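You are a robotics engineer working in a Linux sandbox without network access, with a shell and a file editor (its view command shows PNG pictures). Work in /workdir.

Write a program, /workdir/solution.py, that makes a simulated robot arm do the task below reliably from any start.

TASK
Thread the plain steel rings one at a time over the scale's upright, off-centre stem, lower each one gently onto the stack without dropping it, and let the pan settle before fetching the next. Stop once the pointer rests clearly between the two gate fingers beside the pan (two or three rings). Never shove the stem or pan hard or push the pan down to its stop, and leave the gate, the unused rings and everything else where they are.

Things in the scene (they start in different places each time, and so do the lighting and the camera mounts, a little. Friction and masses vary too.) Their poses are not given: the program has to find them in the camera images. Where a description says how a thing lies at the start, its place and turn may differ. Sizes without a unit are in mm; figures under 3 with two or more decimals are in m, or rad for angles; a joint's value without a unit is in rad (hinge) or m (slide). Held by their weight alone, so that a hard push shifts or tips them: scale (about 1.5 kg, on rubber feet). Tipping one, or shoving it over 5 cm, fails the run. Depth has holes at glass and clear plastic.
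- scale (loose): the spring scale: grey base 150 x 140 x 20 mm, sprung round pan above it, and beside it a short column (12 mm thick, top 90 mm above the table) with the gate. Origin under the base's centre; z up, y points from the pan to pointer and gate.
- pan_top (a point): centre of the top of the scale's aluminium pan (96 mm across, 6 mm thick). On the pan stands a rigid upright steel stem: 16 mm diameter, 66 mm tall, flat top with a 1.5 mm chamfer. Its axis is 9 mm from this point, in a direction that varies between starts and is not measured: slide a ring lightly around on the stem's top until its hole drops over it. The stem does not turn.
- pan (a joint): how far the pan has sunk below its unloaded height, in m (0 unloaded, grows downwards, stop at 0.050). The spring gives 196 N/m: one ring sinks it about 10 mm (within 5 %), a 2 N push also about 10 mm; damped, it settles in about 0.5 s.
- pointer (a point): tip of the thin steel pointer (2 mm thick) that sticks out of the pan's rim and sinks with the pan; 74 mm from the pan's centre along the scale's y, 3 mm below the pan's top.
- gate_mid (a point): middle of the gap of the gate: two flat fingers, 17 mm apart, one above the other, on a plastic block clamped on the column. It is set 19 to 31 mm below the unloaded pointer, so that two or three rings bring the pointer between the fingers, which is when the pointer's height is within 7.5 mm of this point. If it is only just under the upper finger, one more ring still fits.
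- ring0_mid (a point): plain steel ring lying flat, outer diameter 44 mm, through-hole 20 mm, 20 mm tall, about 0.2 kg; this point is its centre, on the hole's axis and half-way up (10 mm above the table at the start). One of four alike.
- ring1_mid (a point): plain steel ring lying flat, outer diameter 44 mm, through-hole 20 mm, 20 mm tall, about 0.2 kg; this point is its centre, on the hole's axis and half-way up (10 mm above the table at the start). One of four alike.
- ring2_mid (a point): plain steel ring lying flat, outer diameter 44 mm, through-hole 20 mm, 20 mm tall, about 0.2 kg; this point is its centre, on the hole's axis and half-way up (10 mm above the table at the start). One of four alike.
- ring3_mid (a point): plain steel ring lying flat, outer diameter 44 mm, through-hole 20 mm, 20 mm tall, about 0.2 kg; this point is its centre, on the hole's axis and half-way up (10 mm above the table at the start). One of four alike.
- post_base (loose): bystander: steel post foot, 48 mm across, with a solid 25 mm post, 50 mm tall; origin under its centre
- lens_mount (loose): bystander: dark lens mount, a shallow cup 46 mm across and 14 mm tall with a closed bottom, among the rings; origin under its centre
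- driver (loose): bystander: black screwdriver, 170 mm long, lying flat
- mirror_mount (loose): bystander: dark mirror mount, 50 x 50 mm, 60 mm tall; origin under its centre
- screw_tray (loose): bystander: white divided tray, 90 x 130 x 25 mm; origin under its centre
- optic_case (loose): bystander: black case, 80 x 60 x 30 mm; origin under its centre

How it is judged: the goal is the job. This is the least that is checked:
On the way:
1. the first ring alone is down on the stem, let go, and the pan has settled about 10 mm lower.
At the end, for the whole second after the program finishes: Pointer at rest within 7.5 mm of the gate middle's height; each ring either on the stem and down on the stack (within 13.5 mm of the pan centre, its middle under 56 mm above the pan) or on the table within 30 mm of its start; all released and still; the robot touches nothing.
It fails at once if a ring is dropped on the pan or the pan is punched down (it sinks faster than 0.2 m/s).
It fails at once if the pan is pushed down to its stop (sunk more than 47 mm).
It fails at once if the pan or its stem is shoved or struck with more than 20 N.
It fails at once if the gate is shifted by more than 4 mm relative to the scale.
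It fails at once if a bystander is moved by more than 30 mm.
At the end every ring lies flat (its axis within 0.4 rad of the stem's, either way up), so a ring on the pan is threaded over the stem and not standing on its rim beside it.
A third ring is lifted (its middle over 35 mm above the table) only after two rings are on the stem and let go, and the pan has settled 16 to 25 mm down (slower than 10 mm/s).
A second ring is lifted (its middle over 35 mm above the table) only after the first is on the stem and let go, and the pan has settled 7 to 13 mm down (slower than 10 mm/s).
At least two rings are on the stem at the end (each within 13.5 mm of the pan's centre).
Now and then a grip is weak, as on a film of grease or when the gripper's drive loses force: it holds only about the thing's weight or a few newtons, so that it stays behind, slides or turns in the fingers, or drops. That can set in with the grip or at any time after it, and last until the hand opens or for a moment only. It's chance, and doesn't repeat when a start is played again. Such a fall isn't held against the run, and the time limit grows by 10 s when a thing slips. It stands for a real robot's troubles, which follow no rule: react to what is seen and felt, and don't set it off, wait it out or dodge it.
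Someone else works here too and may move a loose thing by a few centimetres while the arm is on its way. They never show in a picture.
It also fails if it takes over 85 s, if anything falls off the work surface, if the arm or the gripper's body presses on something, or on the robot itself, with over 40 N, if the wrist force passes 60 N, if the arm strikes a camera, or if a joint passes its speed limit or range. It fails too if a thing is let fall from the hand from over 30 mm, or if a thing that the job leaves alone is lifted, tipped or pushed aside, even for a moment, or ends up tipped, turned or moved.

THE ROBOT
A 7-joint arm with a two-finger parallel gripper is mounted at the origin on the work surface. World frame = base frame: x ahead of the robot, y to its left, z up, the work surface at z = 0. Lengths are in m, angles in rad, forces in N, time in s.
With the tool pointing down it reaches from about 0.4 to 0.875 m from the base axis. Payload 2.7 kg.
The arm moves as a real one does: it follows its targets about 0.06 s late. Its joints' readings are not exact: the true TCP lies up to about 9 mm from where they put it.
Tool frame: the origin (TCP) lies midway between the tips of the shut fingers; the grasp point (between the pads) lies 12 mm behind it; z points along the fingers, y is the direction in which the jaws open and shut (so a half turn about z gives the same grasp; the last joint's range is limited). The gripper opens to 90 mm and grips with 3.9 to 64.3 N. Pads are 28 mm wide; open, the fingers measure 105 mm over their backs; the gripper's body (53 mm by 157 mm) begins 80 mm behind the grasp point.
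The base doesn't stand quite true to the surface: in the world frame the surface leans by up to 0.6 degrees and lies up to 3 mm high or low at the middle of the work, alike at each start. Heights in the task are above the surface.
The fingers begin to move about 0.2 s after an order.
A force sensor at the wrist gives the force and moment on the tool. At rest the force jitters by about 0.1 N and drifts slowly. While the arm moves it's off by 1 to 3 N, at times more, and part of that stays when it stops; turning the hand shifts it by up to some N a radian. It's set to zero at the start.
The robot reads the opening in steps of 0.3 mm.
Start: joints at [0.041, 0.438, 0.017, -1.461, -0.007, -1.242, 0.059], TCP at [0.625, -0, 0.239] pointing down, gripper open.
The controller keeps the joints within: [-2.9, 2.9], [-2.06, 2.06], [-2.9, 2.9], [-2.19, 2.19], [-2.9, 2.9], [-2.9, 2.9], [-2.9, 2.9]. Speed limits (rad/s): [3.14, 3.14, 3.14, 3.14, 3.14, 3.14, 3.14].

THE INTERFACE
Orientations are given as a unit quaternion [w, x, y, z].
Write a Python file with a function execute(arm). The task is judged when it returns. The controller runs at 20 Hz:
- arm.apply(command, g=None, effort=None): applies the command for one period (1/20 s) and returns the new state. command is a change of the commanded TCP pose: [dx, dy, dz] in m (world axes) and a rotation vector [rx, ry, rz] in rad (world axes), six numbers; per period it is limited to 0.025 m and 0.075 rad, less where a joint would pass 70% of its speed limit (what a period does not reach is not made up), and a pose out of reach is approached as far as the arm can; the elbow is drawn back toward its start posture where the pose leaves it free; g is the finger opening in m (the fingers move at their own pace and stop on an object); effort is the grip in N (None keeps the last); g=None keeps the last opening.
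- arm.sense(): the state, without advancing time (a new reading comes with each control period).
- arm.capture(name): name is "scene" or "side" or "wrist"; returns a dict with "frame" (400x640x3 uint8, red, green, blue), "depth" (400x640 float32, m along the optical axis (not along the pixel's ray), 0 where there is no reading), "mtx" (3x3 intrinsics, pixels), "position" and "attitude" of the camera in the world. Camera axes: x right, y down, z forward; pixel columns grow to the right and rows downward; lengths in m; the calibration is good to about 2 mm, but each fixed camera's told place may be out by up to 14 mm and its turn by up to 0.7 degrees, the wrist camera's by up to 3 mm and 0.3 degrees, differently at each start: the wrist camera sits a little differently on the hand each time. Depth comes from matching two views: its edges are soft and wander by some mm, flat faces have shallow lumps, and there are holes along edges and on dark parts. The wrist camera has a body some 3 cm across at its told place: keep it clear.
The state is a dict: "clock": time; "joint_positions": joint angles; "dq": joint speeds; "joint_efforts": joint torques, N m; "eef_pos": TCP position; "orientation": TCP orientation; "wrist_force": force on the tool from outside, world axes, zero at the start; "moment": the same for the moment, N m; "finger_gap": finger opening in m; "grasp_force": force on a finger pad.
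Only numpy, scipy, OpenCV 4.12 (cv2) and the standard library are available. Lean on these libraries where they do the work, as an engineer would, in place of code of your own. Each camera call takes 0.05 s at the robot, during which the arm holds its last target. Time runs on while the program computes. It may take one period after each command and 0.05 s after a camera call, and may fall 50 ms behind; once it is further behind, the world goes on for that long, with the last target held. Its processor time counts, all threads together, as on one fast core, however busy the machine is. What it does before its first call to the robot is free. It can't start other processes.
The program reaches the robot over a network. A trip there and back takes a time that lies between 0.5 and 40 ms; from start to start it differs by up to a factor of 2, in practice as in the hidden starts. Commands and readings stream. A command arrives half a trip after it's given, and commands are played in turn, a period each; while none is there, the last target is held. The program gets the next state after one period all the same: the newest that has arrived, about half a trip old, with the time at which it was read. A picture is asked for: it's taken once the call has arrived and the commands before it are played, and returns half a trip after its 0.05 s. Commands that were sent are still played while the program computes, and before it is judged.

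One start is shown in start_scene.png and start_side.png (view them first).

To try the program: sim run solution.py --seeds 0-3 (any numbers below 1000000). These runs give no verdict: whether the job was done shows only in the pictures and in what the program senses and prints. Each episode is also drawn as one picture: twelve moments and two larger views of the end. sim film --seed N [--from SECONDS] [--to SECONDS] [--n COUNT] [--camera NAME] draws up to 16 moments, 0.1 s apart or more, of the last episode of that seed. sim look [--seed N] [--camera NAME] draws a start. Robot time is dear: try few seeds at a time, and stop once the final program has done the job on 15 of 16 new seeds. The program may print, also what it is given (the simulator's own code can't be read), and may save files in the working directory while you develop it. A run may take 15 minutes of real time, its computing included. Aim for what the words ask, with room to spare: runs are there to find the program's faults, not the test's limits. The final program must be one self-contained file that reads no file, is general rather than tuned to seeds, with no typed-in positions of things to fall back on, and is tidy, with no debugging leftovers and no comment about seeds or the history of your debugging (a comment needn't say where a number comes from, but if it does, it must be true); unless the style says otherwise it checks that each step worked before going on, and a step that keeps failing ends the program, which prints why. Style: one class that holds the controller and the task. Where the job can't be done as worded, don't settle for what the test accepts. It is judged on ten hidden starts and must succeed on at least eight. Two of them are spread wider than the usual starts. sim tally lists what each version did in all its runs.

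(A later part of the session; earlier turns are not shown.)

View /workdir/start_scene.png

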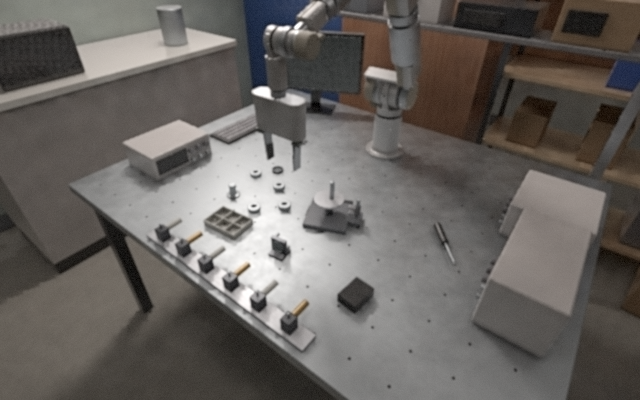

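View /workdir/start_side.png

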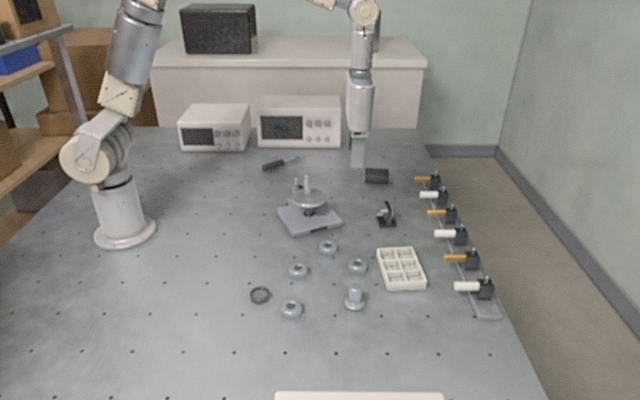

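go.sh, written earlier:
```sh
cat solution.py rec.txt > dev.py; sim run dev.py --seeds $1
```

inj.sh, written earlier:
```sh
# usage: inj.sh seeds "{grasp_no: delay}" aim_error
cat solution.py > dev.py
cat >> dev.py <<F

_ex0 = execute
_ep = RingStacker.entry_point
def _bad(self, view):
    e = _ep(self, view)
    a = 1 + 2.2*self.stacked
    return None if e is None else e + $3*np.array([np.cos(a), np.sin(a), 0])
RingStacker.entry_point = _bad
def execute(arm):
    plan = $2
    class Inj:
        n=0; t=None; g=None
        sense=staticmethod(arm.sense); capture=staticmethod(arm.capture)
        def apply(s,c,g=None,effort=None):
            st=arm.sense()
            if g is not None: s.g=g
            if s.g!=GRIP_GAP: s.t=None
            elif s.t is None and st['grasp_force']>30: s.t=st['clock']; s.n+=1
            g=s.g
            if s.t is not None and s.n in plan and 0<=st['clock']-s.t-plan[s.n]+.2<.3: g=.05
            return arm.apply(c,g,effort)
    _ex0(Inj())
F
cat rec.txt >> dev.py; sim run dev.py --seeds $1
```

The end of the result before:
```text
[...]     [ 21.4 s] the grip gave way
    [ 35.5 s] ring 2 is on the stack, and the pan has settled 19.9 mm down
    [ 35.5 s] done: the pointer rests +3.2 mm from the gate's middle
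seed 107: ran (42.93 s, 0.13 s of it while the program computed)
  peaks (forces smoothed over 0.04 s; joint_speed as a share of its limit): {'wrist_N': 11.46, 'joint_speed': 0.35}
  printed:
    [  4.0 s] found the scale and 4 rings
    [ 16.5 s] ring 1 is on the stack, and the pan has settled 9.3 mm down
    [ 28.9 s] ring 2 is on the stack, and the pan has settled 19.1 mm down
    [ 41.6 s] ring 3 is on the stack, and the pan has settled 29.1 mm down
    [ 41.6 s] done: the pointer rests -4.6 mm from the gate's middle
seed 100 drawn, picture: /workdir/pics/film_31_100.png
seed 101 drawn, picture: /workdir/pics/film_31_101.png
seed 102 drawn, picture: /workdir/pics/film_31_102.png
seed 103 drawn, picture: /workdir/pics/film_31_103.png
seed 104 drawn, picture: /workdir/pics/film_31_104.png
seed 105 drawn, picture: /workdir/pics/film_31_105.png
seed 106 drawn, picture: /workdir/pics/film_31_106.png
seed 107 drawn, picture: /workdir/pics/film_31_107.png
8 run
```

```bash
cd /workdir; sim run solution.py --seeds 108-115; sim tally; python3 -c "
import cv2,glob,numpy as np
k=[cv2.resize(cv2.imread(glob.glob('pics/film_*_%d.png'%s)[0])[675:],(960,360)) for s in range(100,116)]
for j,n in ((0,'t.png'),(8,'t2.png')): cv2.imwrite(n,np.vstack([np.hstack(k[i:i+2]) for i in range(j,j+8,2)]))"
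```

View /workdir/t.png

View /workdir/t2.png

```text
seed 108: ran (44.02 s, 0.15 s of it while the program computed)
  peaks (forces smoothed over 0.04 s; joint_speed as a share of its limit): {'wrist_N': 11.39, 'joint_speed': 0.36}; upsets: ['ring0 was moved 27 mm at 5.2 s']
  printed:
    [  4.0 s] found the scale and 4 rings
    [ 17.1 s] ring 1 is on the stack, and the pan has settled 9.6 mm down
    [ 29.9 s] ring 2 is on the stack, and the pan has settled 19.3 mm down
    [ 42.7 s] ring 3 is on the stack, and the pan has settled 29.0 mm down
    [ 42.7 s] done: the pointer rests +0.5 mm from the gate's middle
seed 109: ran (46.45 s, 0.14 s of it while the program computed)
  peaks (forces smoothed over 0.04 s; joint_speed as a share of its limit): {'wrist_N': 7.52, 'joint_speed': 0.38}
  printed:
    [  4.0 s] found the scale and 4 rings
    [ 17.8 s] ring 1 is on the stack, and the pan has settled 9.3 mm down
    [ 31.4 s] ring 2 is on the stack, and the pan has settled 19.6 mm down
    [ 45.1 s] ring 3 is on the stack, and the pan has settled 29.4 mm down
    [ 45.1 s] done: the pointer rests +0.4 mm from the gate's middle
seed 110: ran (27.51 s, 0.07 s of it while the program computed)
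  peaks (forces smoothed over 0.04 s; joint_speed as a share of its limit): {'wrist_N': 9.7, 'joint_speed': 0.35}
  printed:
    [  2.0 s] found the scale and 4 rings
    [ 13.9 s] ring 1 is on the stack, and the pan has settled 10.0 mm down
    [ 26.2 s] ring 2 is on the stack, and the pan has settled 20.2 mm down
    [ 26.2 s] done: the pointer rests +4.4 mm from the gate's middle
seed 111: ran (26.93 s, 0.06 s of it while the program computed)
  peaks (forces smoothed over 0.04 s; joint_speed as a share of its limit): {'wrist_N': 3.58, 'joint_speed': 0.37}
  printed:
    [  2.0 s] found the scale and 4 rings
    [ 14.0 s] ring 1 is on the stack, and the pan has settled 9.3 mm down
    [ 25.6 s] ring 2 is on the stack, and the pan has settled 19.6 mm down
    [ 25.6 s] done: the pointer rests +1.0 mm from the gate's middle
seed 112: ran (45.15 s, 0.15 s of it while the program computed)
  peaks (forces smoothed over 0.04 s; joint_speed as a share of its limit): {'wrist_N': 8.45, 'joint_speed': 0.37}
  printed:
    [  4.0 s] found the scale and 4 rings
    [ 17.4 s] ring 1 is on the stack, and the pan has settled 9.7 mm down
    [ 30.6 s] ring 2 is on the stack, and the pan has settled 19.6 mm down
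    [ 43.8 s] ring 3 is on the stack, and the pan has settled 29.6 mm down
    [ 43.8 s] done: the pointer rests -2.6 mm from the gate's middle
seed 113: ran (35.37 s, 0.34 s of it while the program computed)
  peaks (forces smoothed over 0.04 s; joint_speed as a share of its limit): {'wrist_N': 8.27, 'joint_speed': 0.38}
  printed:
    [  7.2 s] found the scale and 5 rings
    [ 20.7 s] ring 1 is on the stack, and the pan has settled 9.3 mm down
    [ 34.1 s] ring 2 is on the stack, and the pan has settled 18.9 mm down
    [ 34.1 s] done: the pointer rests +3.3 mm from the gate's middle
seed 114: ran (44.73 s, 0.15 s of it while the program computed)
  peaks (forces smoothed over 0.04 s; joint_speed as a share of its limit): {'wrist_N': 8.91, 'joint_speed': 0.36}
  printed:
    [  4.0 s] found the scale and 4 rings
    [ 17.2 s] ring 1 is on the stack, and the pan has settled 9.7 mm down
    [ 30.1 s] ring 2 is on the stack, and the pan has settled 19.4 mm down
    [ 43.4 s] ring 3 is on the stack, and the pan has settled 29.3 mm down
    [ 43.4 s] done: the pointer rests -2.1 mm from the gate's middle
seed 115: ran (45.56 s, 0.15 s of it while the program computed)
  peaks (forces smoothed over 0.04 s; joint_speed as a share of its limit): {'wrist_N': 11.22, 'joint_speed': 0.36}
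  printed:
    [  4.0 s] found the scale and 4 rings
    [ 17.3 s] ring 1 is on the stack, and the pan has settled 9.6 mm down
    [ 30.9 s] ring 2 is on the stack, and the pan has settled 19.9 mm down
    [ 44.2 s] ring 3 is on the stack, and the pan has settled 30.3 mm down
    [ 44.2 s] done: the pointer rests -2.0 mm from the gate's middle
seed 108 drawn, picture: /workdir/pics/film_39_108.png
seed 109 drawn, picture: /workdir/pics/film_39_109.png
seed 110 drawn, picture: /workdir/pics/film_39_110.png
seed 111 drawn, picture: /workdir/pics/film_39_111.png
seed 112 drawn, picture: /workdir/pics/film_39_112.png
seed 113 drawn, picture: /workdir/pics/film_39_113.png
seed 114 drawn, picture: /workdir/pics/film_39_114.png
seed 115 drawn, picture: /workdir/pics/film_39_115.png
8 run
versions 1-1: 1 runs
version 2, probe.py: 1 runs, on seeds 0; peak wrist force 6 N, highest fall 0 mm, largest shift of a thing to be left alone 0 mm
version 3, dev.py: 1 runs, on seeds 1; peak wrist force 20 N, highest fall 0 mm, largest shift of a thing to be left alone 0 mm
version 4, dev.py: 2 runs, on seeds 2-3; peak wrist force 18 N, highest fall 0 mm, largest shift of a thing to be left alone 25 mm
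version 5, dev.py: 4 runs, on seeds 3-6; peak wrist force 12 N, highest fall 0 mm, largest shift of a thing to be left alone 0 mm
version 6, dev.py: 6 runs, on seeds 7-12; peak wrist force 10 N, highest fall 0 mm, largest shift of a thing to be left alone 0 mm
version 7, dev.py: 1 runs, on seeds 13; peak wrist force 9 N, highest fall 0 mm, largest shift of a thing to be left alone 0 mm
version 8, dev.py: 2 runs, on seeds 14-15; peak wrist force 8 N, highest fall 112 mm, largest shift of a thing to be left alone 2 mm
version 9, dev.py: 2 runs, on seeds 16-17; peak wrist force 17 N, highest fall 137 mm, largest shift of a thing to be left alone 0 mm
version 10, dev.py: 1 runs, on seeds 15; peak wrist force 4 N, highest fall 139 mm, largest shift of a thing to be left alone 0 mm
version 11, dev.py: 1 runs, on seeds 18; peak wrist force 8 N, highest fall 120 mm, largest shift of a thing to be left alone 0 mm
version 12, dev.py: 1 runs, on seeds 15; peak wrist force 8 N, highest fall 122 mm, largest shift of a thing to be left alone 0 mm
version 13, solution.py as it stands: 16 runs, on seeds 100-115; peak wrist force 12 N, highest fall 0 mm, largest shift of a thing to be left alone 0 mm
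```

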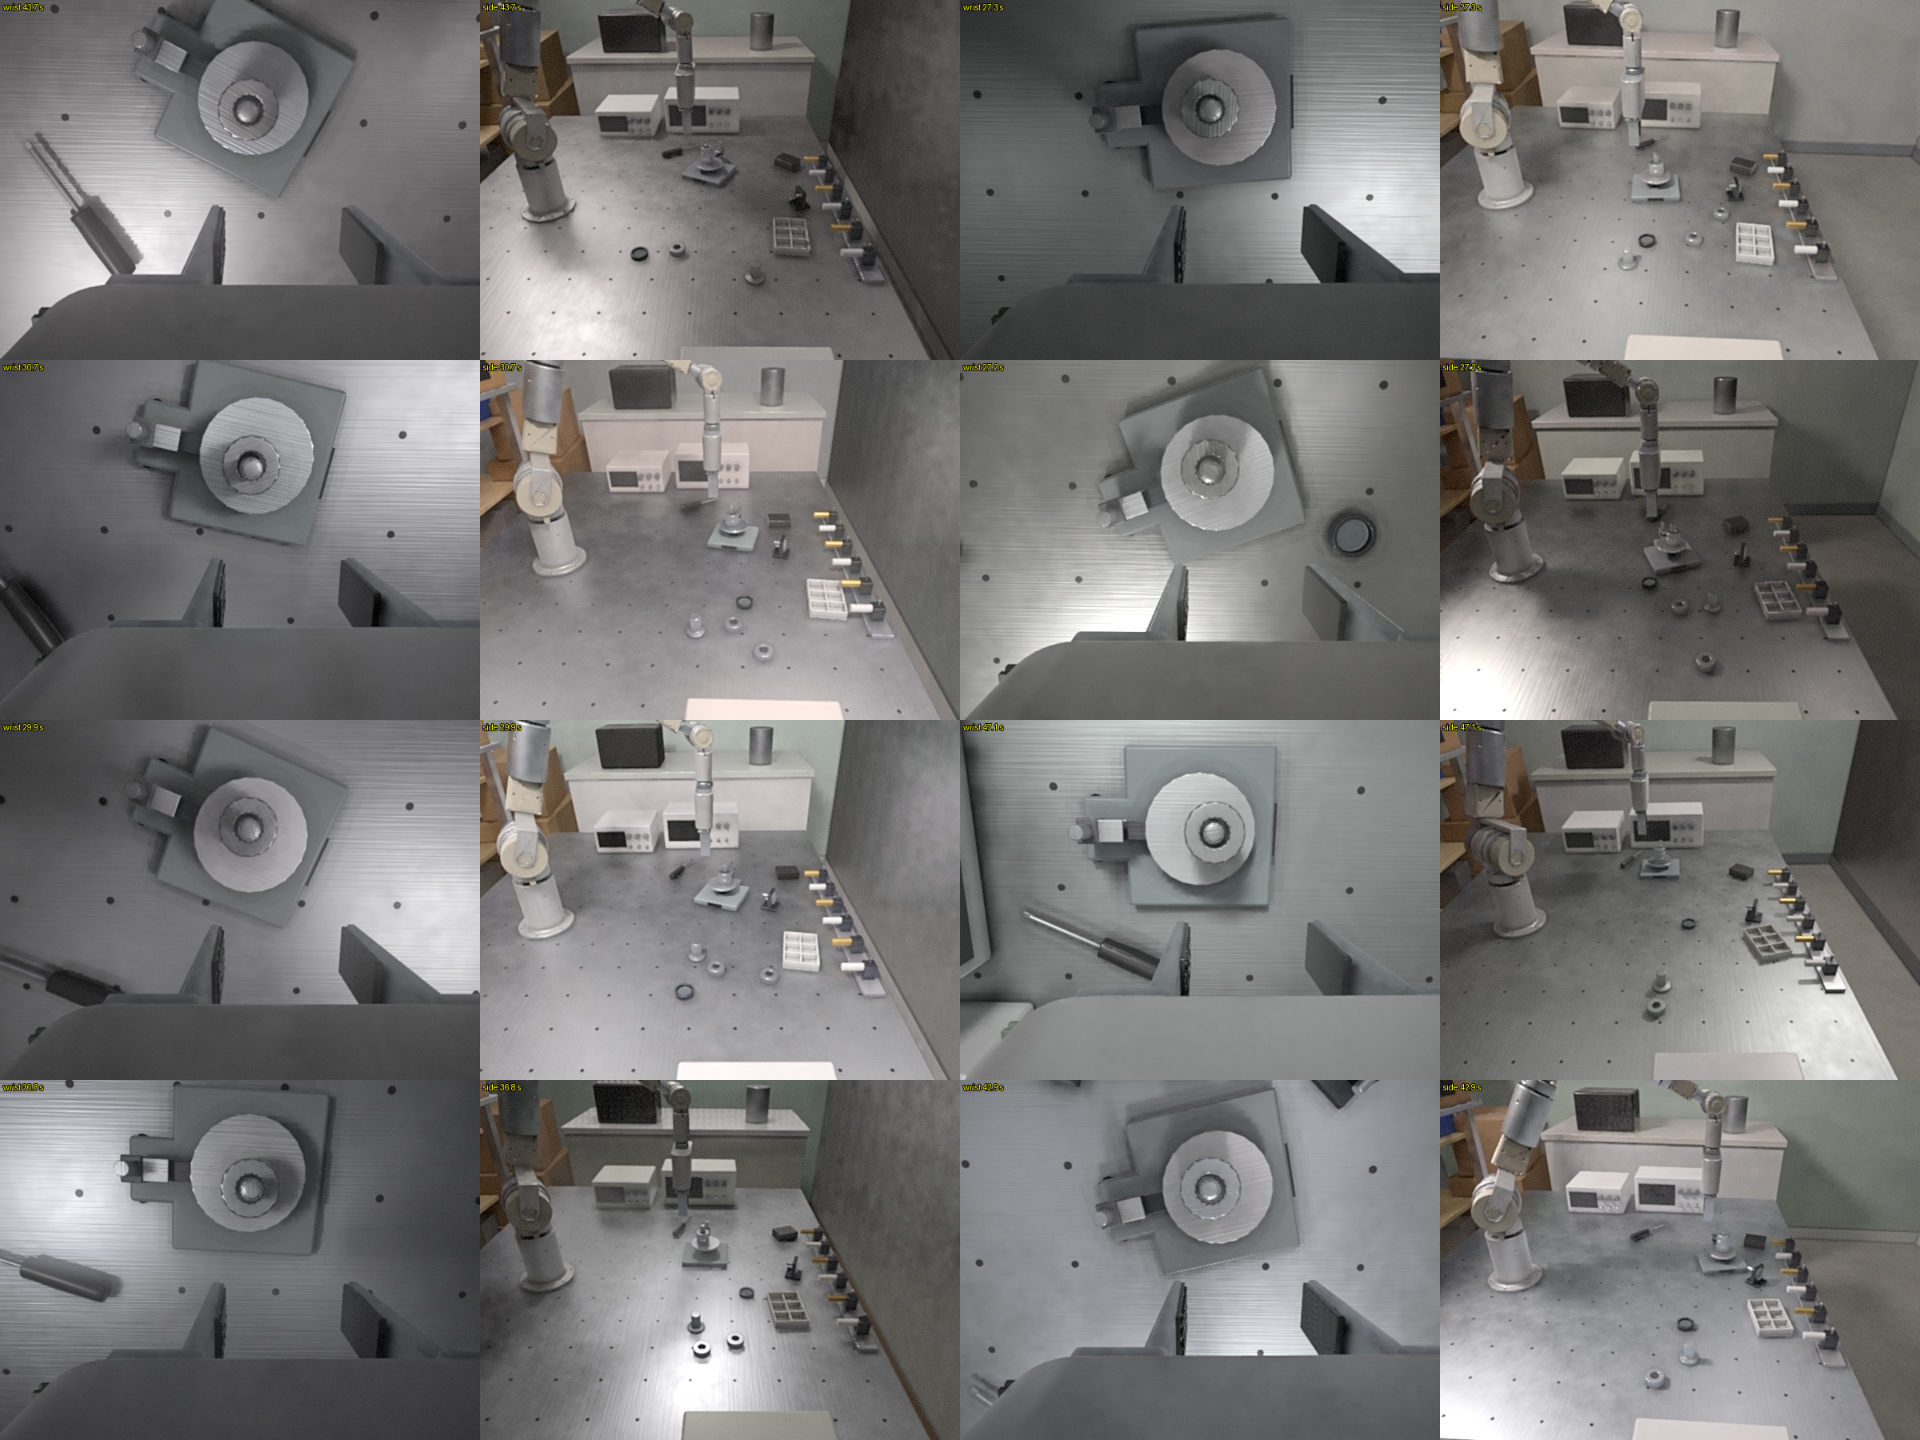

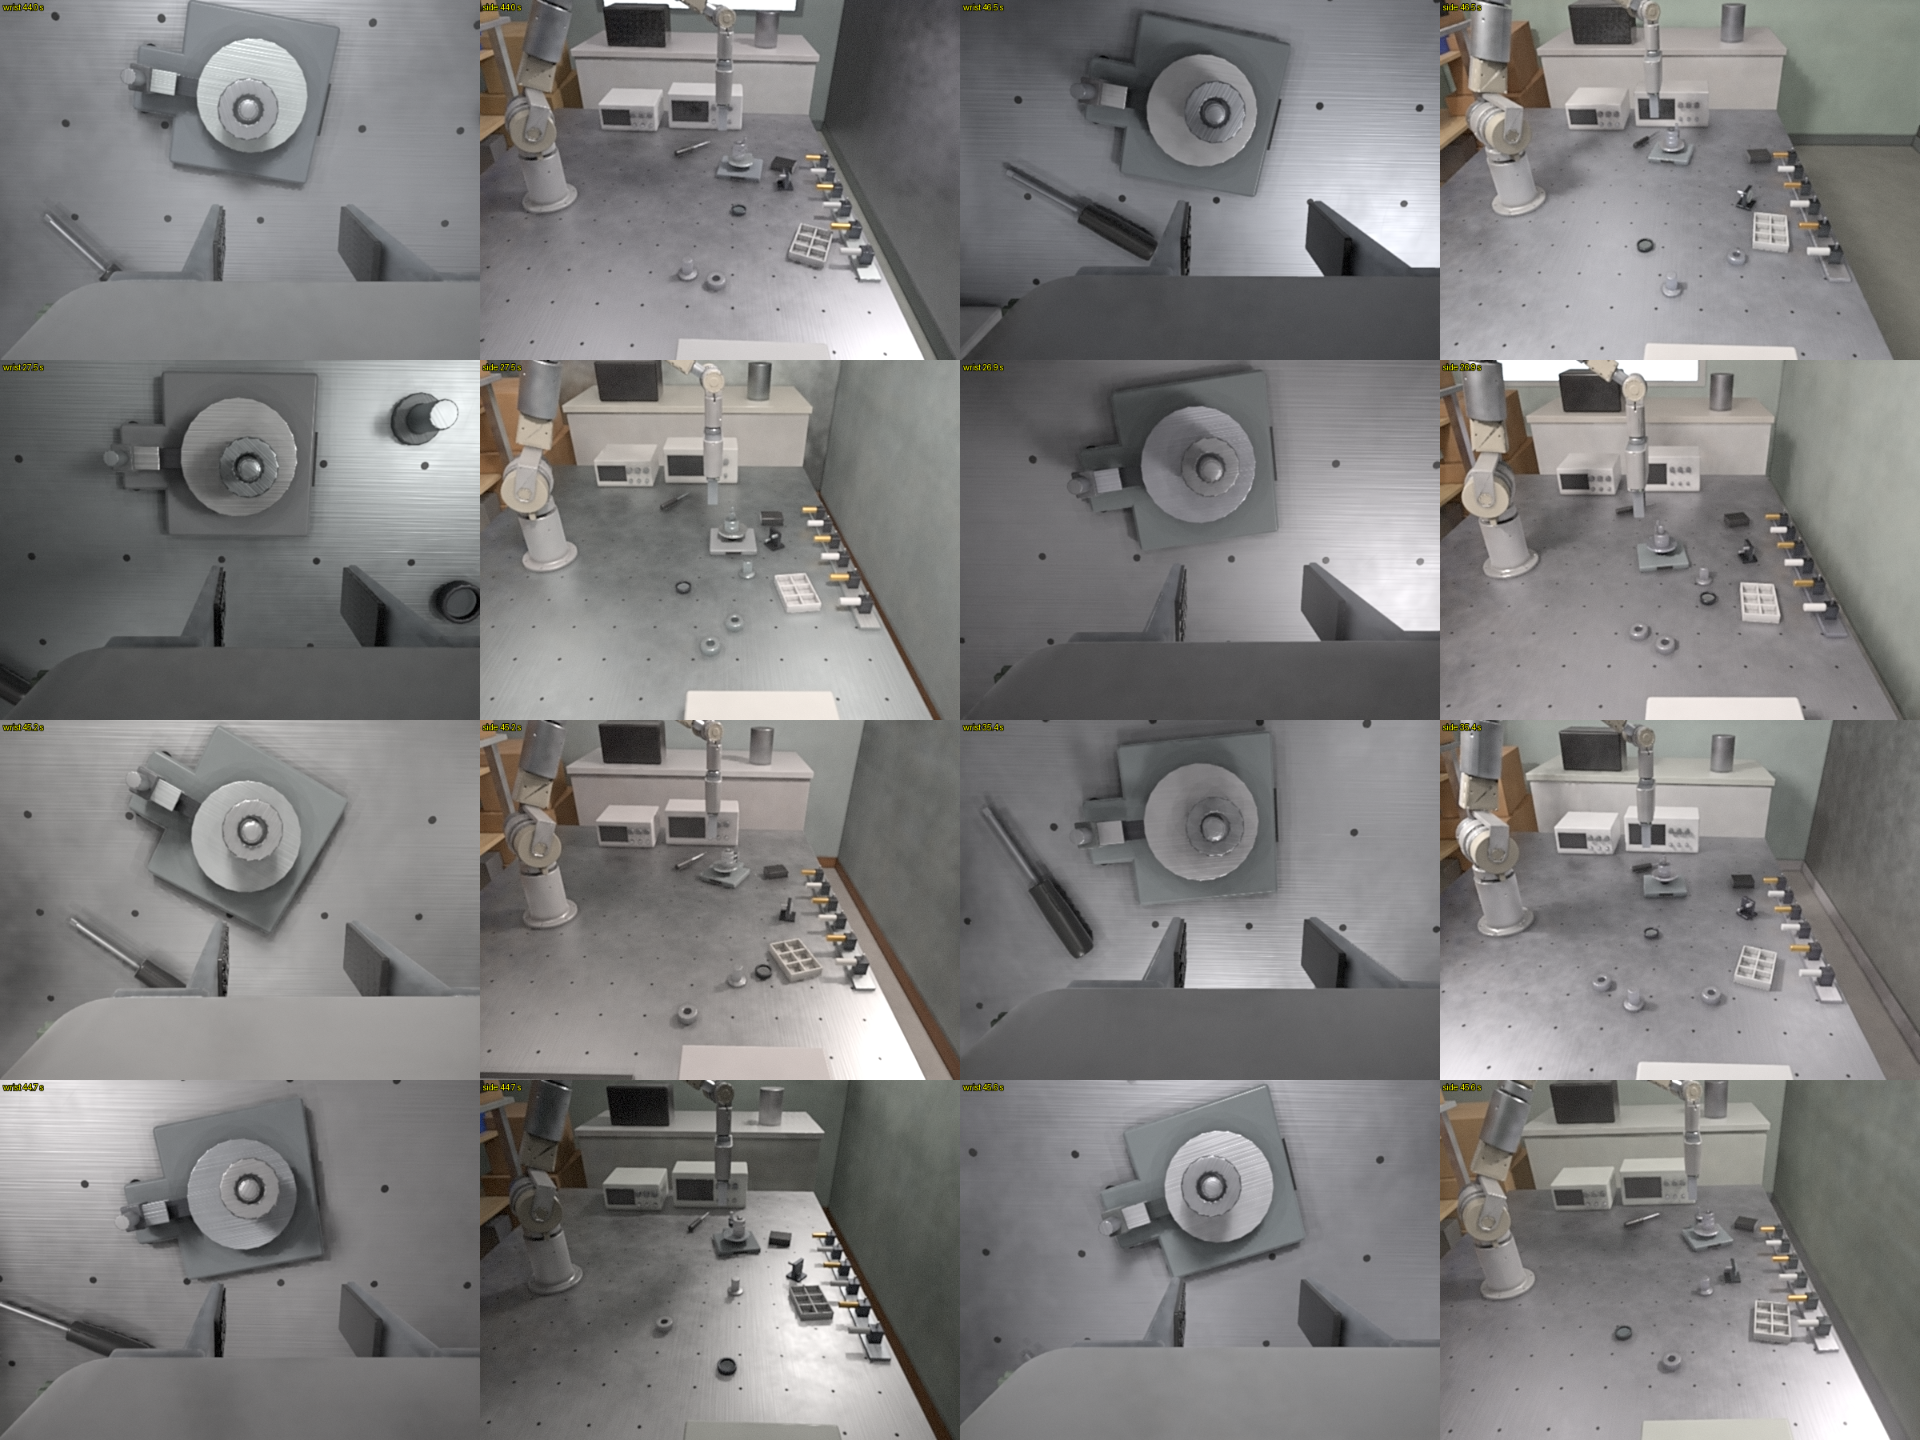

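```bash
cd /workdir; rm -rf dat __pycache__ a.py acc.py dev.py e[1-6].py ed.py go.sh inj.sh off.py pl.py probe.py rec.txt sv.py u.py t.png t2.png t3.png; ls; sim tally | tail -1
```

```text
pics
solution.py
start_scene.png
start_side.png
version 13, solution.py as it stands: 16 runs, on seeds 100-115; peak wrist force 12 N, highest fall 0 mm, largest shift of a thing to be left alone 0 mm
```

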